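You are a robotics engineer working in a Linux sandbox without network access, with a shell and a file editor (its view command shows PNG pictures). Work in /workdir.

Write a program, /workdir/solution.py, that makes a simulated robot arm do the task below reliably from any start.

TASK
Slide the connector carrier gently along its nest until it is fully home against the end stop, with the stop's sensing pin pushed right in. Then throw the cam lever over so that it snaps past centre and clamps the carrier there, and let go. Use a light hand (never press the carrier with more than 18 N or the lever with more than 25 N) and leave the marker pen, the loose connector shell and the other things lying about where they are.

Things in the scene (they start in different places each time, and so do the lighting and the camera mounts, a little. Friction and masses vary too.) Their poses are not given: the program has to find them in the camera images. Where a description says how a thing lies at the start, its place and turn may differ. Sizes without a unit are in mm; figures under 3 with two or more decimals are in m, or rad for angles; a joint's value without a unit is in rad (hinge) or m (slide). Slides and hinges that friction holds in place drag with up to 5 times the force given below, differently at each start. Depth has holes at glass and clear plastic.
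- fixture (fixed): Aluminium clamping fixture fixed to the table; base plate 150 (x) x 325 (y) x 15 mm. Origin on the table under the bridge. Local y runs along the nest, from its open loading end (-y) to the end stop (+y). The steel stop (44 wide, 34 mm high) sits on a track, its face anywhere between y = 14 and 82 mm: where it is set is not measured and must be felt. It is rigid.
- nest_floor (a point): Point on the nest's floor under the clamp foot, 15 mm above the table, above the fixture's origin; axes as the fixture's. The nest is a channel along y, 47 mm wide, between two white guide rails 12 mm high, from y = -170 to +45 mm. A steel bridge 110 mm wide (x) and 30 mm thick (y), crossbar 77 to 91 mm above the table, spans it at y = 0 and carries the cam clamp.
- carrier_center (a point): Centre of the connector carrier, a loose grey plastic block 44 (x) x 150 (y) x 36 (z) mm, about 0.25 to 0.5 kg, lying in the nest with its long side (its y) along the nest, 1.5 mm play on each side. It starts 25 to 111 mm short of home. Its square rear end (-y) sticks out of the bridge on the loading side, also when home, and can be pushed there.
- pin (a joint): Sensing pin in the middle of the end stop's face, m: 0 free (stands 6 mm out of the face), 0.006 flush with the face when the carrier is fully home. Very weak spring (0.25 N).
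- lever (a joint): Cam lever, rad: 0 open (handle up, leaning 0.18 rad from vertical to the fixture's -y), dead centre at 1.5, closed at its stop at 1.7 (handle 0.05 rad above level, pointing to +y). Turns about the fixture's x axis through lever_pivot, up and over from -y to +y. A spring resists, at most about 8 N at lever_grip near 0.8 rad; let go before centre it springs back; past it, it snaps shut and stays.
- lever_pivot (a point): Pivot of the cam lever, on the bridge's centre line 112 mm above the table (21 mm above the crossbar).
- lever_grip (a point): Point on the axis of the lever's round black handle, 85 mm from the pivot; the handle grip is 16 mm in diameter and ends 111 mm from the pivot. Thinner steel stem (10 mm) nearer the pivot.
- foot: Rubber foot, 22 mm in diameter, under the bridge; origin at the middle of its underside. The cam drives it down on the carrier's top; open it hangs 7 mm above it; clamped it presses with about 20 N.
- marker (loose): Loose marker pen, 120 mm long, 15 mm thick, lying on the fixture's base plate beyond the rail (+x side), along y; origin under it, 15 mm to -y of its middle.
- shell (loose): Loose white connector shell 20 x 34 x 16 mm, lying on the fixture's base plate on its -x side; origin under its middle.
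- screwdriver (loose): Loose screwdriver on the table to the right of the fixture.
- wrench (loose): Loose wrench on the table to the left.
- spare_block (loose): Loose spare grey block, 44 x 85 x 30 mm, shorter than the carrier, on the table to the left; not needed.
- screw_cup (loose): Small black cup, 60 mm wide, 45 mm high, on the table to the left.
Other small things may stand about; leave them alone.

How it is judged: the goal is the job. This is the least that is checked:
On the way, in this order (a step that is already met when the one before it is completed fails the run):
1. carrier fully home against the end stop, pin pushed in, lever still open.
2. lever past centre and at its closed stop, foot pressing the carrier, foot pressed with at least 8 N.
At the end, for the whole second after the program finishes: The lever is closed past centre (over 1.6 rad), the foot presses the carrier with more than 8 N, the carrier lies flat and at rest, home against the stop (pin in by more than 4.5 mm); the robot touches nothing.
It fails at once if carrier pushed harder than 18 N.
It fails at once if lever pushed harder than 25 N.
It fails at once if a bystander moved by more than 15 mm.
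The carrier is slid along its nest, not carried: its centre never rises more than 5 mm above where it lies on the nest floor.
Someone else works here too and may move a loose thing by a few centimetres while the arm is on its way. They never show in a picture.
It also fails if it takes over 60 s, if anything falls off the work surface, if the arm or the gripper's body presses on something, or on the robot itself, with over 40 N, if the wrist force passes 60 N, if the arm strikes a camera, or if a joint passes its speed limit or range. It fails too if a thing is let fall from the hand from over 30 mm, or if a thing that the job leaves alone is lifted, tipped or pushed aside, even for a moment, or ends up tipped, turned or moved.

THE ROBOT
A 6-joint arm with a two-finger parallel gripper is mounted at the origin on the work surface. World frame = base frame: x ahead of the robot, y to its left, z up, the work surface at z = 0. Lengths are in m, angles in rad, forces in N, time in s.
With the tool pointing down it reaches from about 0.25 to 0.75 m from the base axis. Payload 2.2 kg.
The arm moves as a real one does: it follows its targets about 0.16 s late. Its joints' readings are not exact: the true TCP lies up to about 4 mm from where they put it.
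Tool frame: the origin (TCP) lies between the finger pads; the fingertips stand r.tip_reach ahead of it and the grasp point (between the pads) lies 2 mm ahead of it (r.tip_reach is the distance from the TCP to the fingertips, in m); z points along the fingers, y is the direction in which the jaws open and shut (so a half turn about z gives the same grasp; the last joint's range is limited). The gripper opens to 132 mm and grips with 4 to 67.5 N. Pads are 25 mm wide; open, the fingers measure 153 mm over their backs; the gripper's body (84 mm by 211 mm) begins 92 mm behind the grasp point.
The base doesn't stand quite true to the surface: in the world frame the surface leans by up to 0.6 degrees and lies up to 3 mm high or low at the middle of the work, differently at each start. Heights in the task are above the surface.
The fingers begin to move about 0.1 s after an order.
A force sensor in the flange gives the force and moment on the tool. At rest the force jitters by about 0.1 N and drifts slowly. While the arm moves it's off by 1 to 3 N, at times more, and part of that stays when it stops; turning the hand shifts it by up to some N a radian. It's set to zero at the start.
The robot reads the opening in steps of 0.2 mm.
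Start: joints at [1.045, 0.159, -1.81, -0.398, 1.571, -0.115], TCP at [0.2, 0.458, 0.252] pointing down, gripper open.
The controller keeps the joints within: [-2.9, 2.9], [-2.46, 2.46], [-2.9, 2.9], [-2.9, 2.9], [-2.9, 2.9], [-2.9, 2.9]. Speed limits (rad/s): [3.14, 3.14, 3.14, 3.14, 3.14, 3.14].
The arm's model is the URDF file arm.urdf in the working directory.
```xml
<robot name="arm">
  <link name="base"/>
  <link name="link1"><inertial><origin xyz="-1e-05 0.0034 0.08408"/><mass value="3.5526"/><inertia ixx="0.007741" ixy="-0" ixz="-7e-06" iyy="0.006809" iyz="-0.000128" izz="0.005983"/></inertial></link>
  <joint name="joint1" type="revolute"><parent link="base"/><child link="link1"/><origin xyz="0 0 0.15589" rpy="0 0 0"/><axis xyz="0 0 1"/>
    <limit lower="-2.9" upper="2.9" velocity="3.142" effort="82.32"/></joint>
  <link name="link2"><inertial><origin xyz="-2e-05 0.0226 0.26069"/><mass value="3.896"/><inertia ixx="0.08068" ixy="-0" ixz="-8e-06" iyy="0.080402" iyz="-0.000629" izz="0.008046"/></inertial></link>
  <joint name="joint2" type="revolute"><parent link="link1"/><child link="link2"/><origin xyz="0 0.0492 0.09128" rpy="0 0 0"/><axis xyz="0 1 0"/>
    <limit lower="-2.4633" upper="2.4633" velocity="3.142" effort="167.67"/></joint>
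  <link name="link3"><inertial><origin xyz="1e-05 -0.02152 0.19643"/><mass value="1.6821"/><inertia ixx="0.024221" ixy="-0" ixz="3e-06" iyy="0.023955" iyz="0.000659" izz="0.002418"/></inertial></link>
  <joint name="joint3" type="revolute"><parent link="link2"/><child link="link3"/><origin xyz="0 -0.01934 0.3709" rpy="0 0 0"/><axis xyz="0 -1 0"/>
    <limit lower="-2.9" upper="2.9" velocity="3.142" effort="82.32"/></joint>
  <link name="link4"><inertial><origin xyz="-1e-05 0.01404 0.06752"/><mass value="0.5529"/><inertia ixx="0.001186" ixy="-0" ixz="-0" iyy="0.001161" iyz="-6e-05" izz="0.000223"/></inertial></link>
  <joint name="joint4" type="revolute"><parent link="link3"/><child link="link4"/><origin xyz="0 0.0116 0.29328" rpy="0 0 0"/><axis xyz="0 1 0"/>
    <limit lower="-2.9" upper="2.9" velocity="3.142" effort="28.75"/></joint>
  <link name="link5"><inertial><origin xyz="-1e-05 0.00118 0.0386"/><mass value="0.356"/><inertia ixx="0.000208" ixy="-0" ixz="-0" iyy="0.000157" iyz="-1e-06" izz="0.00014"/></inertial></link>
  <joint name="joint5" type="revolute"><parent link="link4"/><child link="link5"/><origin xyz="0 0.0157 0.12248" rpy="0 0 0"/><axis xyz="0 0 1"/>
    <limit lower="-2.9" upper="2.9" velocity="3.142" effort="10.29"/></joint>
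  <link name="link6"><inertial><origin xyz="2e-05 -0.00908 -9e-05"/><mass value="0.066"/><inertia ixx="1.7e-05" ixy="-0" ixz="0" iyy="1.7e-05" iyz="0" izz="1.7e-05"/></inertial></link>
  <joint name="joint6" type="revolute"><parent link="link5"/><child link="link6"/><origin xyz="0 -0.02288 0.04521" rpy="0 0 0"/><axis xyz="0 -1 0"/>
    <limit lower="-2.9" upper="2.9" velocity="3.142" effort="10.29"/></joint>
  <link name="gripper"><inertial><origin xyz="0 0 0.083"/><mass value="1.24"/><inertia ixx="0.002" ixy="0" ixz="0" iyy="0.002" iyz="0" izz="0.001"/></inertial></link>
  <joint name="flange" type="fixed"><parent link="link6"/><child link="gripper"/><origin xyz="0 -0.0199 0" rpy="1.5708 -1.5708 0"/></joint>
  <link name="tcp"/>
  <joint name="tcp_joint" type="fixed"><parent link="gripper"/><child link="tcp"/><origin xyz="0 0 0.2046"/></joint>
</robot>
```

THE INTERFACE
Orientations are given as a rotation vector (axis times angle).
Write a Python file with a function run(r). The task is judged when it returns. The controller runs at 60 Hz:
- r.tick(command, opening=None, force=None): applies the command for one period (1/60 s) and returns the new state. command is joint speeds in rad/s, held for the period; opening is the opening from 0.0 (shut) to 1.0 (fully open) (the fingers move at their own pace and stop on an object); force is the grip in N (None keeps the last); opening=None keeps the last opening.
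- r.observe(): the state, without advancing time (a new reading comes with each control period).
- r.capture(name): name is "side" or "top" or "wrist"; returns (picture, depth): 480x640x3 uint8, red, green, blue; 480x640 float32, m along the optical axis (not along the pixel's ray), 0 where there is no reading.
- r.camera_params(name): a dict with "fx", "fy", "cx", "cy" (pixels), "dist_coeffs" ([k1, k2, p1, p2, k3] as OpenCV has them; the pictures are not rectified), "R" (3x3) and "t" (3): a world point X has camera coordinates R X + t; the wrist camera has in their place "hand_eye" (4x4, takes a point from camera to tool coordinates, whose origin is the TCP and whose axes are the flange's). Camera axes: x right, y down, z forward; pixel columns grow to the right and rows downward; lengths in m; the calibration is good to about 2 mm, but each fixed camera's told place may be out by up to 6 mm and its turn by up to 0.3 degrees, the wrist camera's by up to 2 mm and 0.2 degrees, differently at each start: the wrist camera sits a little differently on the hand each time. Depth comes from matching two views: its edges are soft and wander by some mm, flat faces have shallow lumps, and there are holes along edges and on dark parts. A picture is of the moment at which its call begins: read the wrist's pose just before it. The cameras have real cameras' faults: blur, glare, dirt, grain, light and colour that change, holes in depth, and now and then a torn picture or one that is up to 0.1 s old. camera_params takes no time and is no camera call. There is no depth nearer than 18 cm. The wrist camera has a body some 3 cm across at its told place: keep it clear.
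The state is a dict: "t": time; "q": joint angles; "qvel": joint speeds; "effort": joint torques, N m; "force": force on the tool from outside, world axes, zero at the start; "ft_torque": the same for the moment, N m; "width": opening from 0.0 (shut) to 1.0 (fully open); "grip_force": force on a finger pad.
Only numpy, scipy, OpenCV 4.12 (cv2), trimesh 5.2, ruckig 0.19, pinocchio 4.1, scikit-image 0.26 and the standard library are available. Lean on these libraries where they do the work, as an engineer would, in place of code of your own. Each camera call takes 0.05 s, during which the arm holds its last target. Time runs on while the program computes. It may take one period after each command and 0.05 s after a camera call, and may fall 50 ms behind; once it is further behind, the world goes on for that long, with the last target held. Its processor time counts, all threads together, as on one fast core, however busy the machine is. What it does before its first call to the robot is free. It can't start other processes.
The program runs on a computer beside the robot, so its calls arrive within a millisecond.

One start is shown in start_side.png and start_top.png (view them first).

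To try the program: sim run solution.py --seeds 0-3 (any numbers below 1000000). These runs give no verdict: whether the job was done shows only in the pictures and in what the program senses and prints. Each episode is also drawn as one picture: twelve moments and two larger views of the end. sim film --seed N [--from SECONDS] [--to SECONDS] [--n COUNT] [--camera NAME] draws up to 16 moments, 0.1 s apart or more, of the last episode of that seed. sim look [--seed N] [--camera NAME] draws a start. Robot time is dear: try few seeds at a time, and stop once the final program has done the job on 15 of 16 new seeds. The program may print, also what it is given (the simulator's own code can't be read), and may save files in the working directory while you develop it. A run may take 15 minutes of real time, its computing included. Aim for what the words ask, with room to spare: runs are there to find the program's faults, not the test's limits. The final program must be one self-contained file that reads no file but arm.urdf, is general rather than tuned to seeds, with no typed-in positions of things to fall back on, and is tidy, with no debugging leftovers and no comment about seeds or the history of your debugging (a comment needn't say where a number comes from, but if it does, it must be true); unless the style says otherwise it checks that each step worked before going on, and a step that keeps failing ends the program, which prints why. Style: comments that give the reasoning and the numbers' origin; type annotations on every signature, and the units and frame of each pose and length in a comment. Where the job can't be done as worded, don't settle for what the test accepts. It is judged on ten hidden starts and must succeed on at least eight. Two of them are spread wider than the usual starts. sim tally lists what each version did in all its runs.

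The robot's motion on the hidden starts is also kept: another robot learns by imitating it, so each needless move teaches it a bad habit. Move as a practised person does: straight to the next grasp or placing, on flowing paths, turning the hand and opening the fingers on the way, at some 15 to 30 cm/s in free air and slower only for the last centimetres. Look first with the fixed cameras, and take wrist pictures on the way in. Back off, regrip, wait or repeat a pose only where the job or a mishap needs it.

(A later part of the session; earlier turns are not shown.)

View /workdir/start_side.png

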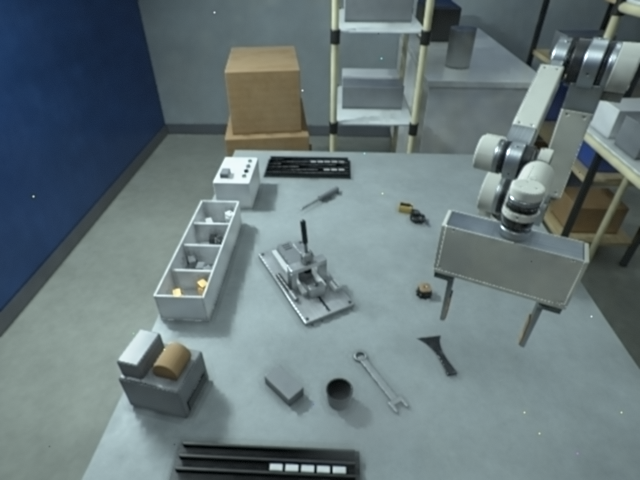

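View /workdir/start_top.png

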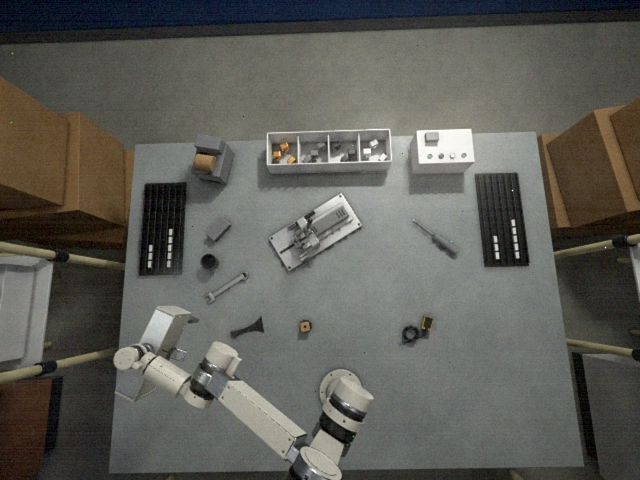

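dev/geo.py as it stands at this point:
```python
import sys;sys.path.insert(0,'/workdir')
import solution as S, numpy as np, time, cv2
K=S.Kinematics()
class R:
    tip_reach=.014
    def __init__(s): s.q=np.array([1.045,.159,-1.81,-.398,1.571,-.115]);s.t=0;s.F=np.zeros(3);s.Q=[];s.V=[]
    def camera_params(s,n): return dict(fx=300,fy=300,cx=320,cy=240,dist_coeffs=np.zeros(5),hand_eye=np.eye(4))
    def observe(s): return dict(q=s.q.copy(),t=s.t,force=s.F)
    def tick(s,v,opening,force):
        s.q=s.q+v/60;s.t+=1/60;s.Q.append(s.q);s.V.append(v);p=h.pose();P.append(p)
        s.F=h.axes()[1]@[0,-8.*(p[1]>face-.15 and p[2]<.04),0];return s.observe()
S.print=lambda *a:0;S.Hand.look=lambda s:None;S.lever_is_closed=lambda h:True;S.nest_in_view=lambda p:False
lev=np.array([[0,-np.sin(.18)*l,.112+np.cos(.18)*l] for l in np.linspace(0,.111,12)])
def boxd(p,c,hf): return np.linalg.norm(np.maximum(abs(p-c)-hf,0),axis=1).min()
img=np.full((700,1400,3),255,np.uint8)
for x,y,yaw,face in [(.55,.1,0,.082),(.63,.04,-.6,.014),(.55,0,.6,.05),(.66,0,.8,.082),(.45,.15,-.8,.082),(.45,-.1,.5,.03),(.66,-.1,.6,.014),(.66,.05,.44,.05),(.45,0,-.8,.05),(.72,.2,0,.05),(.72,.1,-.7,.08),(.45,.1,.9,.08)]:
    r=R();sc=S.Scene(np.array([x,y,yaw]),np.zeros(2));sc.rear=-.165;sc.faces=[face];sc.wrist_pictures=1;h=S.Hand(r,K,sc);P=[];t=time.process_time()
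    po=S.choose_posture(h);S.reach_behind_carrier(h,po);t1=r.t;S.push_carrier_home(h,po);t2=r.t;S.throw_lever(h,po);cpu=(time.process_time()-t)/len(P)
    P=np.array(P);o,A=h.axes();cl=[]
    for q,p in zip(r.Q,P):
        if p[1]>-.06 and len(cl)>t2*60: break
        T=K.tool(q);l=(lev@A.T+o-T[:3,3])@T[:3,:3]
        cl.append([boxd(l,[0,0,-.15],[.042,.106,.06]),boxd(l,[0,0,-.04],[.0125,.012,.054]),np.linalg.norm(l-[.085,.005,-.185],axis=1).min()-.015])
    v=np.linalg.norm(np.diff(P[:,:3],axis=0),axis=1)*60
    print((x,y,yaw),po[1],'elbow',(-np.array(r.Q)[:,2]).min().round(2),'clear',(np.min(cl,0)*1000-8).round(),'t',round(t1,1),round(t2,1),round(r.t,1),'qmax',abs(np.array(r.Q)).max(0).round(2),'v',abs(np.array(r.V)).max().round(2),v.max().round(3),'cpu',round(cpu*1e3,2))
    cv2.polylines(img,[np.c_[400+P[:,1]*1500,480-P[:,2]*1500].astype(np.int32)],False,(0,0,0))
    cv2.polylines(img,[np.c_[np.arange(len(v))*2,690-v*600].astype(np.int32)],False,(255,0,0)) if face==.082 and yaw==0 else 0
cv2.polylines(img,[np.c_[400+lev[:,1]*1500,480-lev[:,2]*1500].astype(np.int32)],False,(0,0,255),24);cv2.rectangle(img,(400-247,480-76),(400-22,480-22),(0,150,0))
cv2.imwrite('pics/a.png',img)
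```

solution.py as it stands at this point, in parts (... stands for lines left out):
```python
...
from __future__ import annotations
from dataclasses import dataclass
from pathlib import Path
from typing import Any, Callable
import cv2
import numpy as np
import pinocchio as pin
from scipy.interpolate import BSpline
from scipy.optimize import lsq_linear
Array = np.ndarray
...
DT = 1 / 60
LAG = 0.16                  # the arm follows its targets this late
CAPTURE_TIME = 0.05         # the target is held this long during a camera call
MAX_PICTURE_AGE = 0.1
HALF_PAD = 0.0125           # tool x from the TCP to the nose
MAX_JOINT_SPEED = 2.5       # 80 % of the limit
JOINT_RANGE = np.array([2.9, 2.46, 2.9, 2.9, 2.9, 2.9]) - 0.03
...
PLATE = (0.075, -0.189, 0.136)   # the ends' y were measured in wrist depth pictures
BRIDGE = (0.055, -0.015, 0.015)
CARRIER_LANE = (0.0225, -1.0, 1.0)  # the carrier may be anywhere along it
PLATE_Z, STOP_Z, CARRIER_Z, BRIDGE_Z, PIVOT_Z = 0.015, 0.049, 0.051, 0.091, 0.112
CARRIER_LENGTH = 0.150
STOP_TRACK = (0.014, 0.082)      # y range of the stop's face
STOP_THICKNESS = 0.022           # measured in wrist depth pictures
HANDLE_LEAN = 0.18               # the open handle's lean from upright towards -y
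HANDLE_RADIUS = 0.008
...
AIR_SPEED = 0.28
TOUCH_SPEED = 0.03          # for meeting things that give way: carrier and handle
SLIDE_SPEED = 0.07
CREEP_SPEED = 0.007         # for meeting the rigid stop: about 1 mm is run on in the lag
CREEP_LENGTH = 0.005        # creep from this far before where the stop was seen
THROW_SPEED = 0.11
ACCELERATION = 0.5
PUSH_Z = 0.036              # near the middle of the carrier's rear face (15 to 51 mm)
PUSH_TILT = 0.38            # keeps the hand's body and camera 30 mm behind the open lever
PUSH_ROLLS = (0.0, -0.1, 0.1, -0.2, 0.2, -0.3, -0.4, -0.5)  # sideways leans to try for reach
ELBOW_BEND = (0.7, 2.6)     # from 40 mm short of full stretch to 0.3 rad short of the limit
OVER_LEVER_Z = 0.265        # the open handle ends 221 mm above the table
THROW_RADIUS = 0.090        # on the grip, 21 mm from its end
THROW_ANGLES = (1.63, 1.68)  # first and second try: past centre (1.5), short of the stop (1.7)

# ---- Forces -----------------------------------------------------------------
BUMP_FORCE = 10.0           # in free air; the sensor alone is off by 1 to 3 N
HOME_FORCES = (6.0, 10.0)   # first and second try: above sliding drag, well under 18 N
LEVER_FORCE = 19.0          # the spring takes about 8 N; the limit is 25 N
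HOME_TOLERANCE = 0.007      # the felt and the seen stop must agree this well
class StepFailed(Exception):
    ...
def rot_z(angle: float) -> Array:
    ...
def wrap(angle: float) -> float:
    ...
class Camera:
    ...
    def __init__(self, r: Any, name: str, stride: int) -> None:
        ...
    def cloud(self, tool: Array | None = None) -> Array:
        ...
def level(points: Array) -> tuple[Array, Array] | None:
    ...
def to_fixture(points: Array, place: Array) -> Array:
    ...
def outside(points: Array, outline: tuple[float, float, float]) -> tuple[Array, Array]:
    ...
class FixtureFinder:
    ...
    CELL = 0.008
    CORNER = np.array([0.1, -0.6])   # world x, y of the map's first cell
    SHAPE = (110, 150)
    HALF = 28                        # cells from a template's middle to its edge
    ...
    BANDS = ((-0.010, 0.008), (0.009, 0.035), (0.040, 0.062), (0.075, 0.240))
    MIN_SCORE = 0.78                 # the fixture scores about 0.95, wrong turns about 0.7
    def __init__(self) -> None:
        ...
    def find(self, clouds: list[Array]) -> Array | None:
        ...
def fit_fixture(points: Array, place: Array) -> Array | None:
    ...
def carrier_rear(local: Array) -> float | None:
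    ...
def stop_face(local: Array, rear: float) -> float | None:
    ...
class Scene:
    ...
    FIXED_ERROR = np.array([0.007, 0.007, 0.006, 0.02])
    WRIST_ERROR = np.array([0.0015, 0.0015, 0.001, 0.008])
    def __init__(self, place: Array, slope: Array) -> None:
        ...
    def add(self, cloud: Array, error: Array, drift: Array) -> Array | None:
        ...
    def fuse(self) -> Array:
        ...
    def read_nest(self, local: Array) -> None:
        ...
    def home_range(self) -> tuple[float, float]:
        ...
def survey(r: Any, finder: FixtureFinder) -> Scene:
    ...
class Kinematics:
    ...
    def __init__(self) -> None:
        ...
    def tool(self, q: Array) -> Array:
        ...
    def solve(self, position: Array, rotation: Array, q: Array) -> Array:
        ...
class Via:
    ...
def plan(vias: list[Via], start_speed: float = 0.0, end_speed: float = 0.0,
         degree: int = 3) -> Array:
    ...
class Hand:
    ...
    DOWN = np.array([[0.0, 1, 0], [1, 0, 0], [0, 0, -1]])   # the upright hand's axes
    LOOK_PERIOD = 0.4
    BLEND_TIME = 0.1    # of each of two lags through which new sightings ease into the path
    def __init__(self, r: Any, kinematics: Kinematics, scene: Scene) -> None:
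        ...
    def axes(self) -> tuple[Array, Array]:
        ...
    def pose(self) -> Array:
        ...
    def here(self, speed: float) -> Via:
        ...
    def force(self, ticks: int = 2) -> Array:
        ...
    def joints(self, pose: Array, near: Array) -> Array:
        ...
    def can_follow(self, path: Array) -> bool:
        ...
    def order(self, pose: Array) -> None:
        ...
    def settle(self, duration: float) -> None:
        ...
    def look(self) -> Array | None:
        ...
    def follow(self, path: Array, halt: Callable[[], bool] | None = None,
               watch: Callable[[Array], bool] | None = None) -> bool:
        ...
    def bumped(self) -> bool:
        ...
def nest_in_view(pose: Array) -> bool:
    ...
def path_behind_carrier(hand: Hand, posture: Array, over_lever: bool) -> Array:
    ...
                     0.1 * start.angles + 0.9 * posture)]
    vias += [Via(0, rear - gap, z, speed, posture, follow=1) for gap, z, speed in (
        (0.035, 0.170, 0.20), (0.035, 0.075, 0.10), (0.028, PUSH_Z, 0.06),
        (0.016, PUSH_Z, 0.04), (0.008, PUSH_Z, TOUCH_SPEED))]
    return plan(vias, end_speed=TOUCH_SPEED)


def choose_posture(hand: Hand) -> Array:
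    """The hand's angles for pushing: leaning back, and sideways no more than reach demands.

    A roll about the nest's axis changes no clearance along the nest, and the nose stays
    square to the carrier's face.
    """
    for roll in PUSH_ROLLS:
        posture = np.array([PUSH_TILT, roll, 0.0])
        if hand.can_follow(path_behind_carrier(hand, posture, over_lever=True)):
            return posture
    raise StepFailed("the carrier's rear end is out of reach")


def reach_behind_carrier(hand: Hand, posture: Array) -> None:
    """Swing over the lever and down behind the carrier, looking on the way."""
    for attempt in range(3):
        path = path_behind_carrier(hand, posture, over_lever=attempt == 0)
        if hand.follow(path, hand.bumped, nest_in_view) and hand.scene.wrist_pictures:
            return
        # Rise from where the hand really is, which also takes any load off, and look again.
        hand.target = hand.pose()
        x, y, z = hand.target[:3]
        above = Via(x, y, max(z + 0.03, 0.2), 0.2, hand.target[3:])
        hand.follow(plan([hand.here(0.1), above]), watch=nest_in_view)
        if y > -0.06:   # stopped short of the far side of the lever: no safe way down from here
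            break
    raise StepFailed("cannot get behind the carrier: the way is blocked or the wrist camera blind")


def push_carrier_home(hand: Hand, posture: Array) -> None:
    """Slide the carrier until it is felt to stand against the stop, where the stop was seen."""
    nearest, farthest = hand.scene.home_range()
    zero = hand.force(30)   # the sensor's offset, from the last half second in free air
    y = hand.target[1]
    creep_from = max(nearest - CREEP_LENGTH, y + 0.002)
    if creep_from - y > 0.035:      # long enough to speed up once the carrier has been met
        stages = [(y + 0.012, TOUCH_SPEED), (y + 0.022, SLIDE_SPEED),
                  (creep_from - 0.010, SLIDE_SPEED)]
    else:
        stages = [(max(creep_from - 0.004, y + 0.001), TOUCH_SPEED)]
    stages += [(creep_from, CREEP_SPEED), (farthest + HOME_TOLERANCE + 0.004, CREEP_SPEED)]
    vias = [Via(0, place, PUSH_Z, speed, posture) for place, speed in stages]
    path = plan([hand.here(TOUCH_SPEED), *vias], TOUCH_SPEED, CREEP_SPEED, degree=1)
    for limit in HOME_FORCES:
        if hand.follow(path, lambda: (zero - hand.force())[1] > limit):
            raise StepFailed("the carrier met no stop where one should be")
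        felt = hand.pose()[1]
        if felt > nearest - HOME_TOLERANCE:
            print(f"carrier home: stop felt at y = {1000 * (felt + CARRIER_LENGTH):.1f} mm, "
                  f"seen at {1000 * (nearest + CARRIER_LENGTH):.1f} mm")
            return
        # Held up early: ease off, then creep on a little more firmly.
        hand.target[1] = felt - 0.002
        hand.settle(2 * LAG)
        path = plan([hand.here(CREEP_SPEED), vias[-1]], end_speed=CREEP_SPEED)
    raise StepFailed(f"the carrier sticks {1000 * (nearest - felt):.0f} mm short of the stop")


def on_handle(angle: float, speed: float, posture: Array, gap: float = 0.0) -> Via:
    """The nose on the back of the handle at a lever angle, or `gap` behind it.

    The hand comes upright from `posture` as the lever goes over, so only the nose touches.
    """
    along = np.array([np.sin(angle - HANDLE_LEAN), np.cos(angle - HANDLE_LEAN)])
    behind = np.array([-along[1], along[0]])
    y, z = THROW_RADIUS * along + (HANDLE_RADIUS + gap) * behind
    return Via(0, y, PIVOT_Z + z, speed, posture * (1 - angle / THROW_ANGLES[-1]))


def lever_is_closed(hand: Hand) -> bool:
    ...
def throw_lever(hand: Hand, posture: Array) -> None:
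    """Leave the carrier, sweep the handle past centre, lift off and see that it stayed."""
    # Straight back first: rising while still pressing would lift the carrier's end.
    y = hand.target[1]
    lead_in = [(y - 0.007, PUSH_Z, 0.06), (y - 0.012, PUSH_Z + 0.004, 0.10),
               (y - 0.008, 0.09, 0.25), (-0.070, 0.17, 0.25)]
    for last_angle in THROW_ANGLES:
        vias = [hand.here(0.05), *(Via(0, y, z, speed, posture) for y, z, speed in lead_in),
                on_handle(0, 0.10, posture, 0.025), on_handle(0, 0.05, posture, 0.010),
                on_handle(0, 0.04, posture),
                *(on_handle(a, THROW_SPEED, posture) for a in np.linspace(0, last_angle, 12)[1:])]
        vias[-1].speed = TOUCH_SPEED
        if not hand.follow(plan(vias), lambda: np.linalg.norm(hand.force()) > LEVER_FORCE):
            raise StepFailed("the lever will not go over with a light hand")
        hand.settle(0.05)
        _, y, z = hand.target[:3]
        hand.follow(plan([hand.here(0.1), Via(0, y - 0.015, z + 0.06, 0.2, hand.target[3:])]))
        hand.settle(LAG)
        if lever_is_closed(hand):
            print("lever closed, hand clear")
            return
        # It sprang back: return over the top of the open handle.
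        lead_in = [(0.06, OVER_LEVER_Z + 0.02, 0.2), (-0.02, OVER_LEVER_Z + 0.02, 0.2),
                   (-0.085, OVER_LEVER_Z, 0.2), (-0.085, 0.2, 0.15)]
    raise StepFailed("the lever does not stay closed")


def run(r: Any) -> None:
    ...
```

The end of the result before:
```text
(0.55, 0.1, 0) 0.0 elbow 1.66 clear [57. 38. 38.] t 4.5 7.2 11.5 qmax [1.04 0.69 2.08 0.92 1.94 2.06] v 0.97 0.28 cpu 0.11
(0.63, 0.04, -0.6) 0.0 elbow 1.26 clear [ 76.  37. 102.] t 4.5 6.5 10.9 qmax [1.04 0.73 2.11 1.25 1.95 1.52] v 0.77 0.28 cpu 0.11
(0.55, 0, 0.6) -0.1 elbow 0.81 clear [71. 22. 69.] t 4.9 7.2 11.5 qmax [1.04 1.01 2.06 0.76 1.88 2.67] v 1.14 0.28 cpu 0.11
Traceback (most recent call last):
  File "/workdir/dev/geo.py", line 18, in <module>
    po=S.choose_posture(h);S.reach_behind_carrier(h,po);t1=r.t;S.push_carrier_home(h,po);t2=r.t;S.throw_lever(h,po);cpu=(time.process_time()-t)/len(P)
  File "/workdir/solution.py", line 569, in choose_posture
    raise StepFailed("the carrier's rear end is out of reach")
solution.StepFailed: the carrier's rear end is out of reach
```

```bash
cd /workdir; sed -i 's/(.66,0,.8,.082),//; s/(.66,-.1,.6,.014)/(.63,-.05,.55,.014)/' dev/geo.py; python3 dev/geo.py; cat > dev/map.py <<'E'
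exec(open('dev/geo.py').read().split("img=")[0])
for y in (-.1,0,.1,.2):
    print('y',y)
    for x in (.42,.48,.54,.6,.66,.72):
        o=[]
        for yaw in np.arange(-1,1.01,.2):
            if x+max(.189*np.sin(yaw),-.136*np.sin(yaw))+.075*np.cos(yaw)>.82: o.append('   . ');continue
            r=R();sc=S.Scene(np.array([x,y,yaw]),np.zeros(2));sc.rear=-.179;h=S.Hand(r,K,sc)
            try:o.append('%5.1f'%S.choose_posture(h)[1])
            except S.StepFailed:o.append('   X ')
        print(x,*o)
E
python3 dev/map.py
```

View /workdir/pics/a.png

```text
(0.55, 0.1, 0) 0.0 elbow 1.66 clear [57. 38. 38.] t 4.5 7.2 11.5 qmax [1.04 0.69 2.08 0.92 1.94 2.06] v 0.97 0.28 cpu 0.12
(0.63, 0.04, -0.6) 0.0 elbow 1.26 clear [ 76.  37. 102.] t 4.5 6.5 10.9 qmax [1.04 0.73 2.11 1.25 1.95 1.52] v 0.77 0.28 cpu 0.12
(0.55, 0, 0.6) -0.1 elbow 0.81 clear [71. 22. 69.] t 4.9 7.2 11.5 qmax [1.04 1.01 2.06 0.76 1.88 2.67] v 1.14 0.28 cpu 0.12
y -0.1
0.42   0.2   0.0   0.0   0.0   0.0   0.0   0.0   0.0   0.1   0.2    X 
0.48   0.1   0.0   0.0   0.0   0.0   0.0   0.0   0.0   0.0    X     X 
0.54   0.0   0.0   0.0   0.0   0.0   0.0   0.0  -0.1    X     X     X 
0.6   0.0   0.0   0.0   0.0   0.0   0.0  -0.1  -0.4    X     X     X 
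0.66   0.0   0.0   0.0   0.0   0.0  -0.1  -0.3    X     .     .     . 
0.72    .     .     .     .     .   -0.3    .     .     .     .     . 
y 0
0.42    X     X    0.1   0.0   0.0   0.0   0.0   0.0   0.0   0.0   0.2
0.48    X    0.1   0.0   0.0   0.0   0.0   0.0   0.0   0.0   0.0    X 
0.54   0.2   0.0   0.0   0.0   0.0   0.0   0.0   0.0  -0.1    X     X 
0.6   0.0   0.0   0.0   0.0   0.0   0.0   0.0  -0.1  -0.4    X     X 
0.66   0.0   0.0   0.0   0.0   0.0   0.0  -0.1  -0.4    .     .     . 
0.72    .     .     .     .     .   -0.1    .     .     .     .     . 
y 0.1
0.42    X     X     X    0.1   0.0   0.0   0.0   0.0   0.0   0.0   0.0
0.48    X     X    0.1   0.0   0.0   0.0   0.0   0.0   0.0   0.0   0.0
0.54    X    0.2   0.0   0.0   0.0   0.0   0.0   0.0   0.0  -0.2    X 
0.6   0.2   0.0   0.0   0.0   0.0   0.0   0.0   0.0  -0.2    X     X 
0.66   0.0   0.0   0.0   0.0   0.0   0.0   0.0  -0.2    .     .     . 
0.72    .     .     .     .     .    0.0    .     .     .     .     . 
y 0.2
0.42    X     X     X    0.2   0.0   0.0   0.0   0.0   0.0   0.0   0.0
0.48    X     X     X    0.0   0.0   0.0   0.0   0.0   0.0   0.0   0.0
0.54    X     X    0.0   0.0   0.0   0.0   0.0   0.0   0.0  -0.1  -0.3
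0.6    X    0.0   0.0   0.0   0.0   0.0   0.0   0.0  -0.1  -0.4    X 
0.66   0.0   0.0   0.0   0.0   0.0   0.0   0.0  -0.1    .     .     . 
0.72    .     .     .     .     .    0.0    .     .     .     .     . 
Traceback (most recent call last):
  File "/workdir/dev/geo.py", line 18, in <module>
    po=S.choose_posture(h);S.reach_behind_carrier(h,po);t1=r.t;S.push_carrier_home(h,po);t2=r.t;S.throw_lever(h,po);cpu=(time.process_time()-t)/len(P)
  File "/workdir/solution.py", line 569, in choose_posture
    raise StepFailed("the carrier's rear end is out of reach")
solution.StepFailed: the carrier's rear end is out of reach
```

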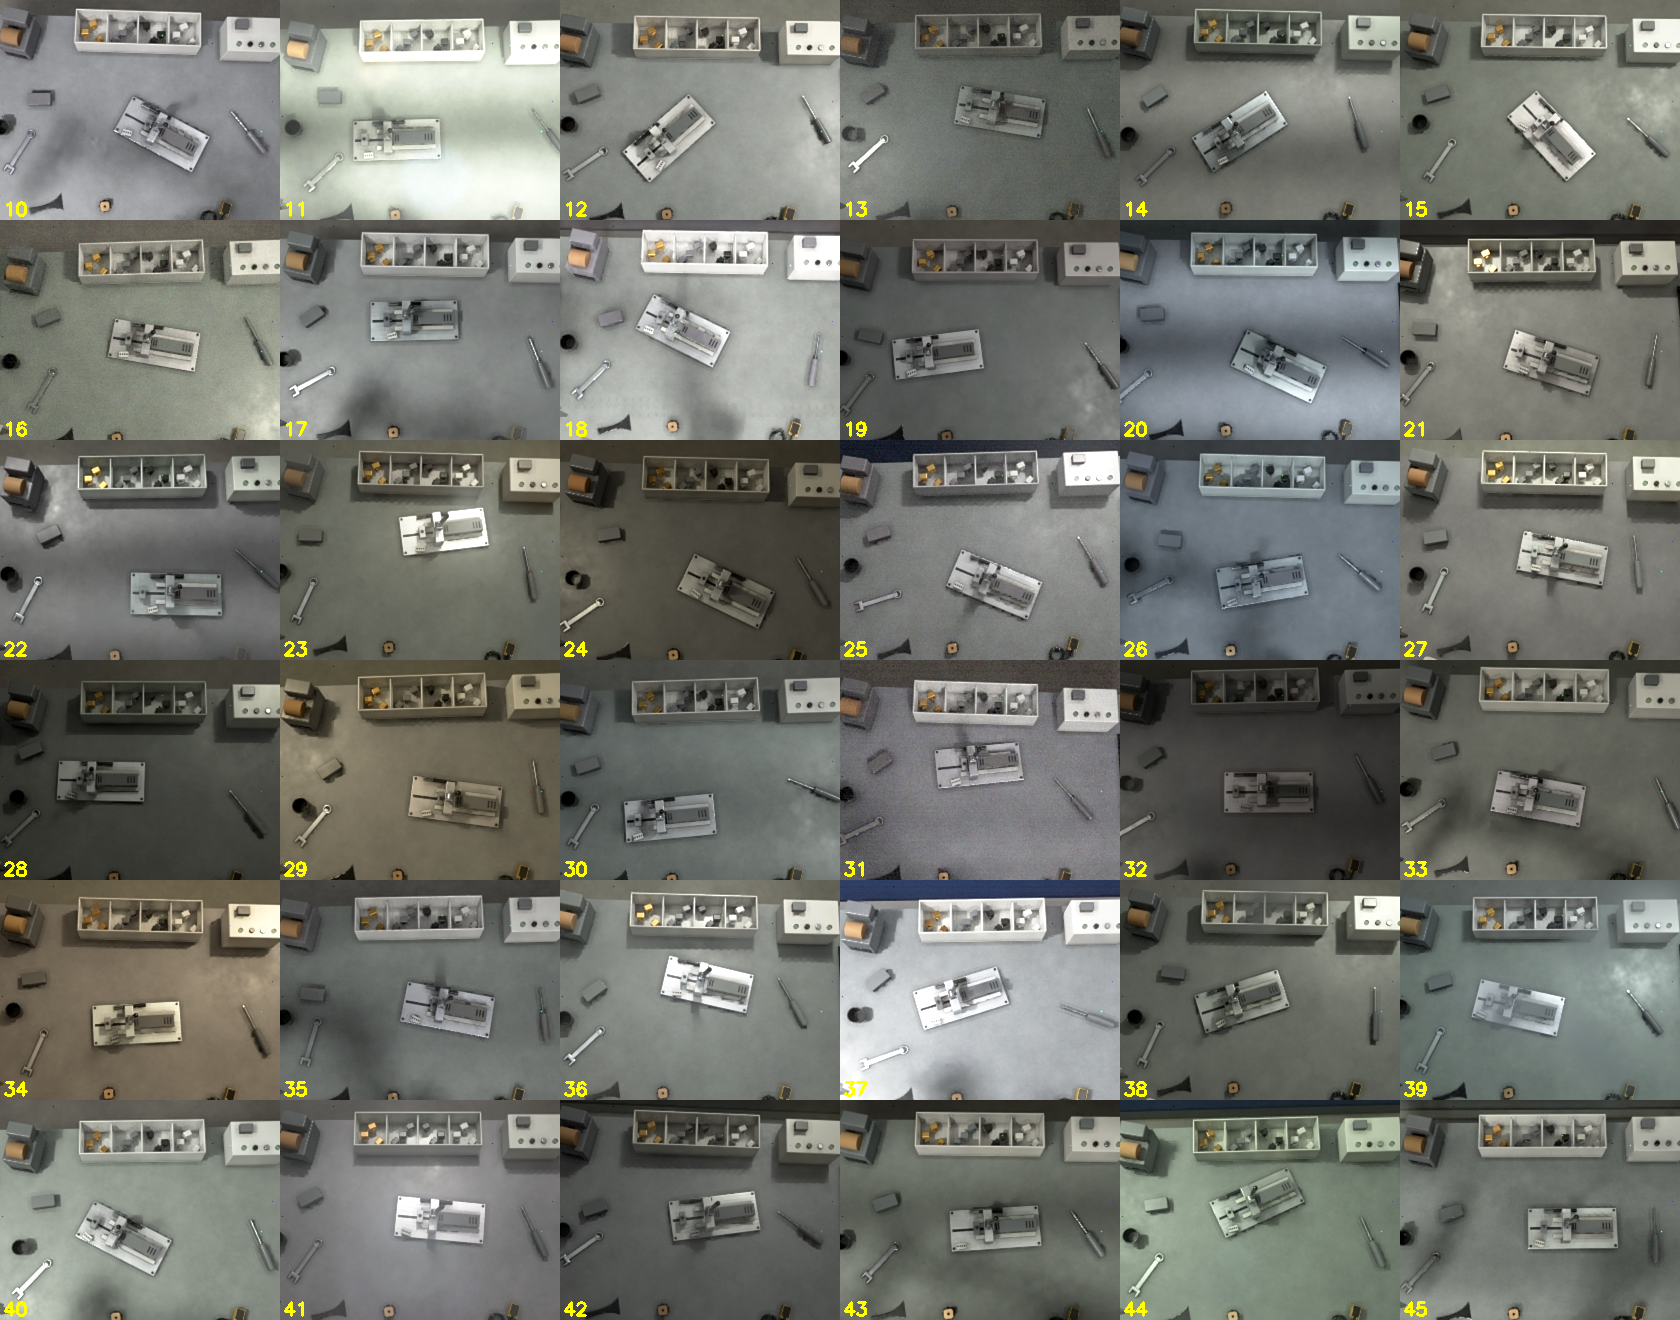

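```bash
cd /workdir; python3 - <<'E'
s=open('solution.py').read()
def rep(a,b):
    global s
    assert s.count(a)==1,a
    s=s.replace(a,b)
rep("PUSH_ROLLS = (0.0, -0.1, 0.1, -0.2, 0.2, -0.3, -0.4, -0.5)  # sideways leans to try for reach\n",
"""TILT_SPAN = (-0.16, -0.07)  # the nose's y over which a lesser tilt must grow to PUSH_TILT
ENTRY_TILTS = (PUSH_TILT, 0.22, 0.06)                # to choose from for the sake of reach
ENTRY_ROLLS = (0.0, -0.1, 0.1, -0.2, 0.2, -0.3, -0.4)
""")
a=s.index("def choose_posture");b=s.index("def reach_behind")
s=s[:a]+'''def choose_posture(hand: Hand) -> Array:
    """The hand's angles behind the carrier: leaning back, as far as reach allows.

    That far from the lever the hand may be more upright. It may also roll about the nest's
    axis, which changes no clearance along the nest and keeps the nose square to the carrier.
    """
    postures = [np.array([tilt, roll, 0.0]) for tilt in ENTRY_TILTS for roll in ENTRY_ROLLS]
    for posture in sorted(postures, key=lambda p: PUSH_TILT - p[0] + 2 * abs(p[1])):
        if hand.can_follow(path_behind_carrier(hand, posture, over_lever=True)):
            return posture
    raise StepFailed("the carrier's rear end is out of reach")


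def on_centre_line(y: float, z: float, speed: float, posture: Array) -> Via:
    """A via over the nest's centre line, leaning back as far as the lever demands there."""
    return Via(0, y, z, speed, np.r_[np.interp(y, TILT_SPAN, (posture[0], PUSH_TILT)), posture[1:]])


'''+s[b:]
rep("Via(0, place, PUSH_Z, speed, posture)","on_centre_line(place, PUSH_Z, speed, posture)")
rep("*(Via(0, y, z, speed, posture) for y, z, speed in lead_in)","*(on_centre_line(*via, posture) for via in lead_in)")
rep("    return Via(0, y, PIVOT_Z + z, speed, posture * (1 - angle / THROW_ANGLES[-1]))",
"    via = on_centre_line(y, PIVOT_Z + z, speed, posture)\n    via.angles *= 1 - angle / THROW_ANGLES[-1]\n    return via")
rep("The hand comes upright from `posture` as","The hand comes upright as")
open('solution.py','w').write(s)
E
cat > dev/map.py <<'E'
exec(open('dev/geo.py').read().split("img=")[0])
W=[]
for y in (-.06,.07,.2):
    print('y',y)
    for x in (.42,.48,.54,.6,.66,.72):
        o=[]
        for yaw in np.arange(-1,1.01,.2):
            if x+max(.189*np.sin(yaw),-.136*np.sin(yaw))+.075*np.cos(yaw)>.82: o.append('      .      ');continue
            face=.082 if len(W)%2 else .02
            r=R();sc=S.Scene(np.array([x,y,yaw]),np.zeros(2));sc.rear=-.179;sc.faces=[face];sc.wrist_pictures=1;h=S.Hand(r,K,sc);P=[]
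            try:
                po=S.choose_posture(h);S.reach_behind_carrier(h,po);S.push_carrier_home(h,po);t2=r.t;S.throw_lever(h,po);e=-np.array(r.Q)[:,2]
                oo,A=h.axes();cl=[]
                for q,p in zip(r.Q,P):
                    if p[1]>-.06 and len(cl)>t2*60: break
                    T=K.tool(q);l=(lev@A.T+oo-T[:3,3])@T[:3,:3]
                    cl.append([boxd(l,[0,0,-.15],[.042,.106,.06]),boxd(l,[0,0,-.04],[.0125,.012,.054]),np.linalg.norm(l-[.085,.005,-.185],axis=1).min()-.015])
                W.append([*(np.min(cl,0)*1000-8),abs(np.array(r.V)).max(),e.min(),e.max()])
                o.append('%4.2f,%4.1f%s'%(po[0],po[1],'!!!!' if e.min()<.45 or e.max()>2.7 or W[-1][3]>1.8 else '    '))
            except S.StepFailed as ex:o.append('  X '+str(ex)[4:12]+' ')
        print('%.2f'%x,*o)
print(np.min(W,0),np.max(W,0))
E
python3 dev/map.py; python3 dev/geo.py
```

```text
y -0.06
0.42   X carrier'  0.38, 0.1     0.38, 0.0     0.38, 0.0     0.38, 0.0     0.38, 0.0     0.38, 0.0     0.38, 0.0     0.38, 0.0     0.38, 0.1       X carrier' 
0.48 0.38, 0.2     0.38, 0.0     0.38, 0.0     0.38, 0.0     0.38, 0.0     0.38, 0.0     0.38, 0.0     0.38, 0.0     0.38, 0.0     0.22, 0.0       X carrier' 
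0.54 0.22, 0.0     0.38, 0.0     0.38, 0.0     0.38, 0.0     0.38, 0.0     0.38, 0.0     0.38, 0.0     0.38, 0.0     0.22, 0.0     0.06, 0.0       X carrier' 
0.60 0.38, 0.0     0.38, 0.0     0.38, 0.0     0.38, 0.0     0.38, 0.0     0.38, 0.0     0.38, 0.0     0.06, 0.0     0.06,-0.1       X carrier'    X carrier' 
0.66 0.38, 0.0     0.38, 0.0     0.38, 0.0     0.38, 0.0     0.38, 0.0     0.38, 0.0     0.06, 0.0     0.06,-0.2           .             .             .      
0.72       .             .             .             .             .       0.22,-0.1           .             .             .             .             .      
y 0.07
0.42   X carrier'    X carrier'  0.38, 0.2     0.38, 0.0     0.38, 0.0     0.38, 0.0     0.38, 0.0     0.38, 0.0     0.38, 0.0     0.38, 0.0     0.22, 0.0    
0.48   X carrier'  0.22, 0.2     0.22, 0.0     0.38, 0.0     0.38, 0.0     0.38, 0.0     0.38, 0.0     0.38, 0.0     0.38, 0.0     0.38, 0.0     0.38, 0.0    
0.54 0.06, 0.1     0.22, 0.0     0.38, 0.0     0.38, 0.0     0.38, 0.0     0.38, 0.0     0.38, 0.0     0.38, 0.0     0.38, 0.0     0.22, 0.0     0.06, 0.0    
0.60 0.22, 0.0     0.38, 0.0     0.38, 0.0     0.38, 0.0     0.38, 0.0     0.38, 0.0     0.38, 0.0     0.38, 0.0     0.06, 0.0     0.06,-0.1     0.06,-0.2    
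0.66 0.38, 0.0     0.38, 0.0     0.38, 0.0     0.38, 0.0     0.38, 0.0     0.38, 0.0     0.38, 0.0     0.06, 0.0           .             .             .      
0.72       .             .             .             .             .       0.38, 0.0           .             .             .             .             .      
y 0.2
0.42   X carrier'    X carrier'    X carrier'  0.38, 0.2     0.38, 0.0     0.38, 0.0     0.38, 0.0     0.38, 0.0     0.38, 0.0     0.38, 0.0     0.38, 0.0    
0.48   X carrier'    X carrier'  0.06, 0.1     0.38, 0.0     0.38, 0.0     0.38, 0.0     0.38, 0.0     0.38, 0.0     0.38, 0.0     0.38, 0.0     0.38, 0.0    
0.54 0.06, 0.1     0.06, 0.0     0.38, 0.0     0.38, 0.0     0.38, 0.0     0.38, 0.0     0.38, 0.0     0.38, 0.0     0.38, 0.0     0.22, 0.0     0.06, 0.0    
0.60 0.22, 0.0     0.38, 0.0     0.38, 0.0     0.38, 0.0     0.38, 0.0     0.38, 0.0     0.38, 0.0     0.38, 0.0     0.22, 0.0     0.06, 0.0     0.06,-0.2    
0.66 0.38, 0.0     0.38, 0.0     0.38, 0.0     0.38, 0.0     0.38, 0.0     0.38, 0.0     0.38, 0.0     0.22, 0.0           .             .             .      
0.72       .             .             .             .             .       0.38, 0.0           .             .             .             .             .      
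[55.64279583 21.36611342 36.27183812  0.66320583  0.65773567  1.82704555] [75.24816956 37.77288704 98.83178743  1.58514122  1.81015512  2.60254665]
(0.55, 0.1, 0) 0.0 elbow 1.66 clear [57. 38. 38.] t 4.5 7.2 11.5 qmax [1.04 0.69 2.08 0.92 1.94 2.06] v 0.97 0.28 cpu 0.12
(0.63, 0.04, -0.6) 0.0 elbow 1.26 clear [ 76.  37. 102.] t 4.5 6.5 10.9 qmax [1.04 0.73 2.11 1.25 1.95 1.52] v 0.77 0.28 cpu 0.12
(0.55, 0, 0.6) 0.0 elbow 0.95 clear [69. 25. 57.] t 4.9 7.2 11.5 qmax [1.04 0.95 2.   0.75 1.81 2.57] v 1.09 0.28 cpu 0.12
Traceback (most recent call last):
  File "/workdir/dev/geo.py", line 18, in <module>
    po=S.choose_posture(h);S.reach_behind_carrier(h,po);t1=r.t;S.push_carrier_home(h,po);t2=r.t;S.throw_lever(h,po);cpu=(time.process_time()-t)/len(P)
  File "/workdir/solution.py", line 571, in choose_posture
    raise StepFailed("the carrier's rear end is out of reach")
solution.StepFailed: the carrier's rear end is out of reach
```

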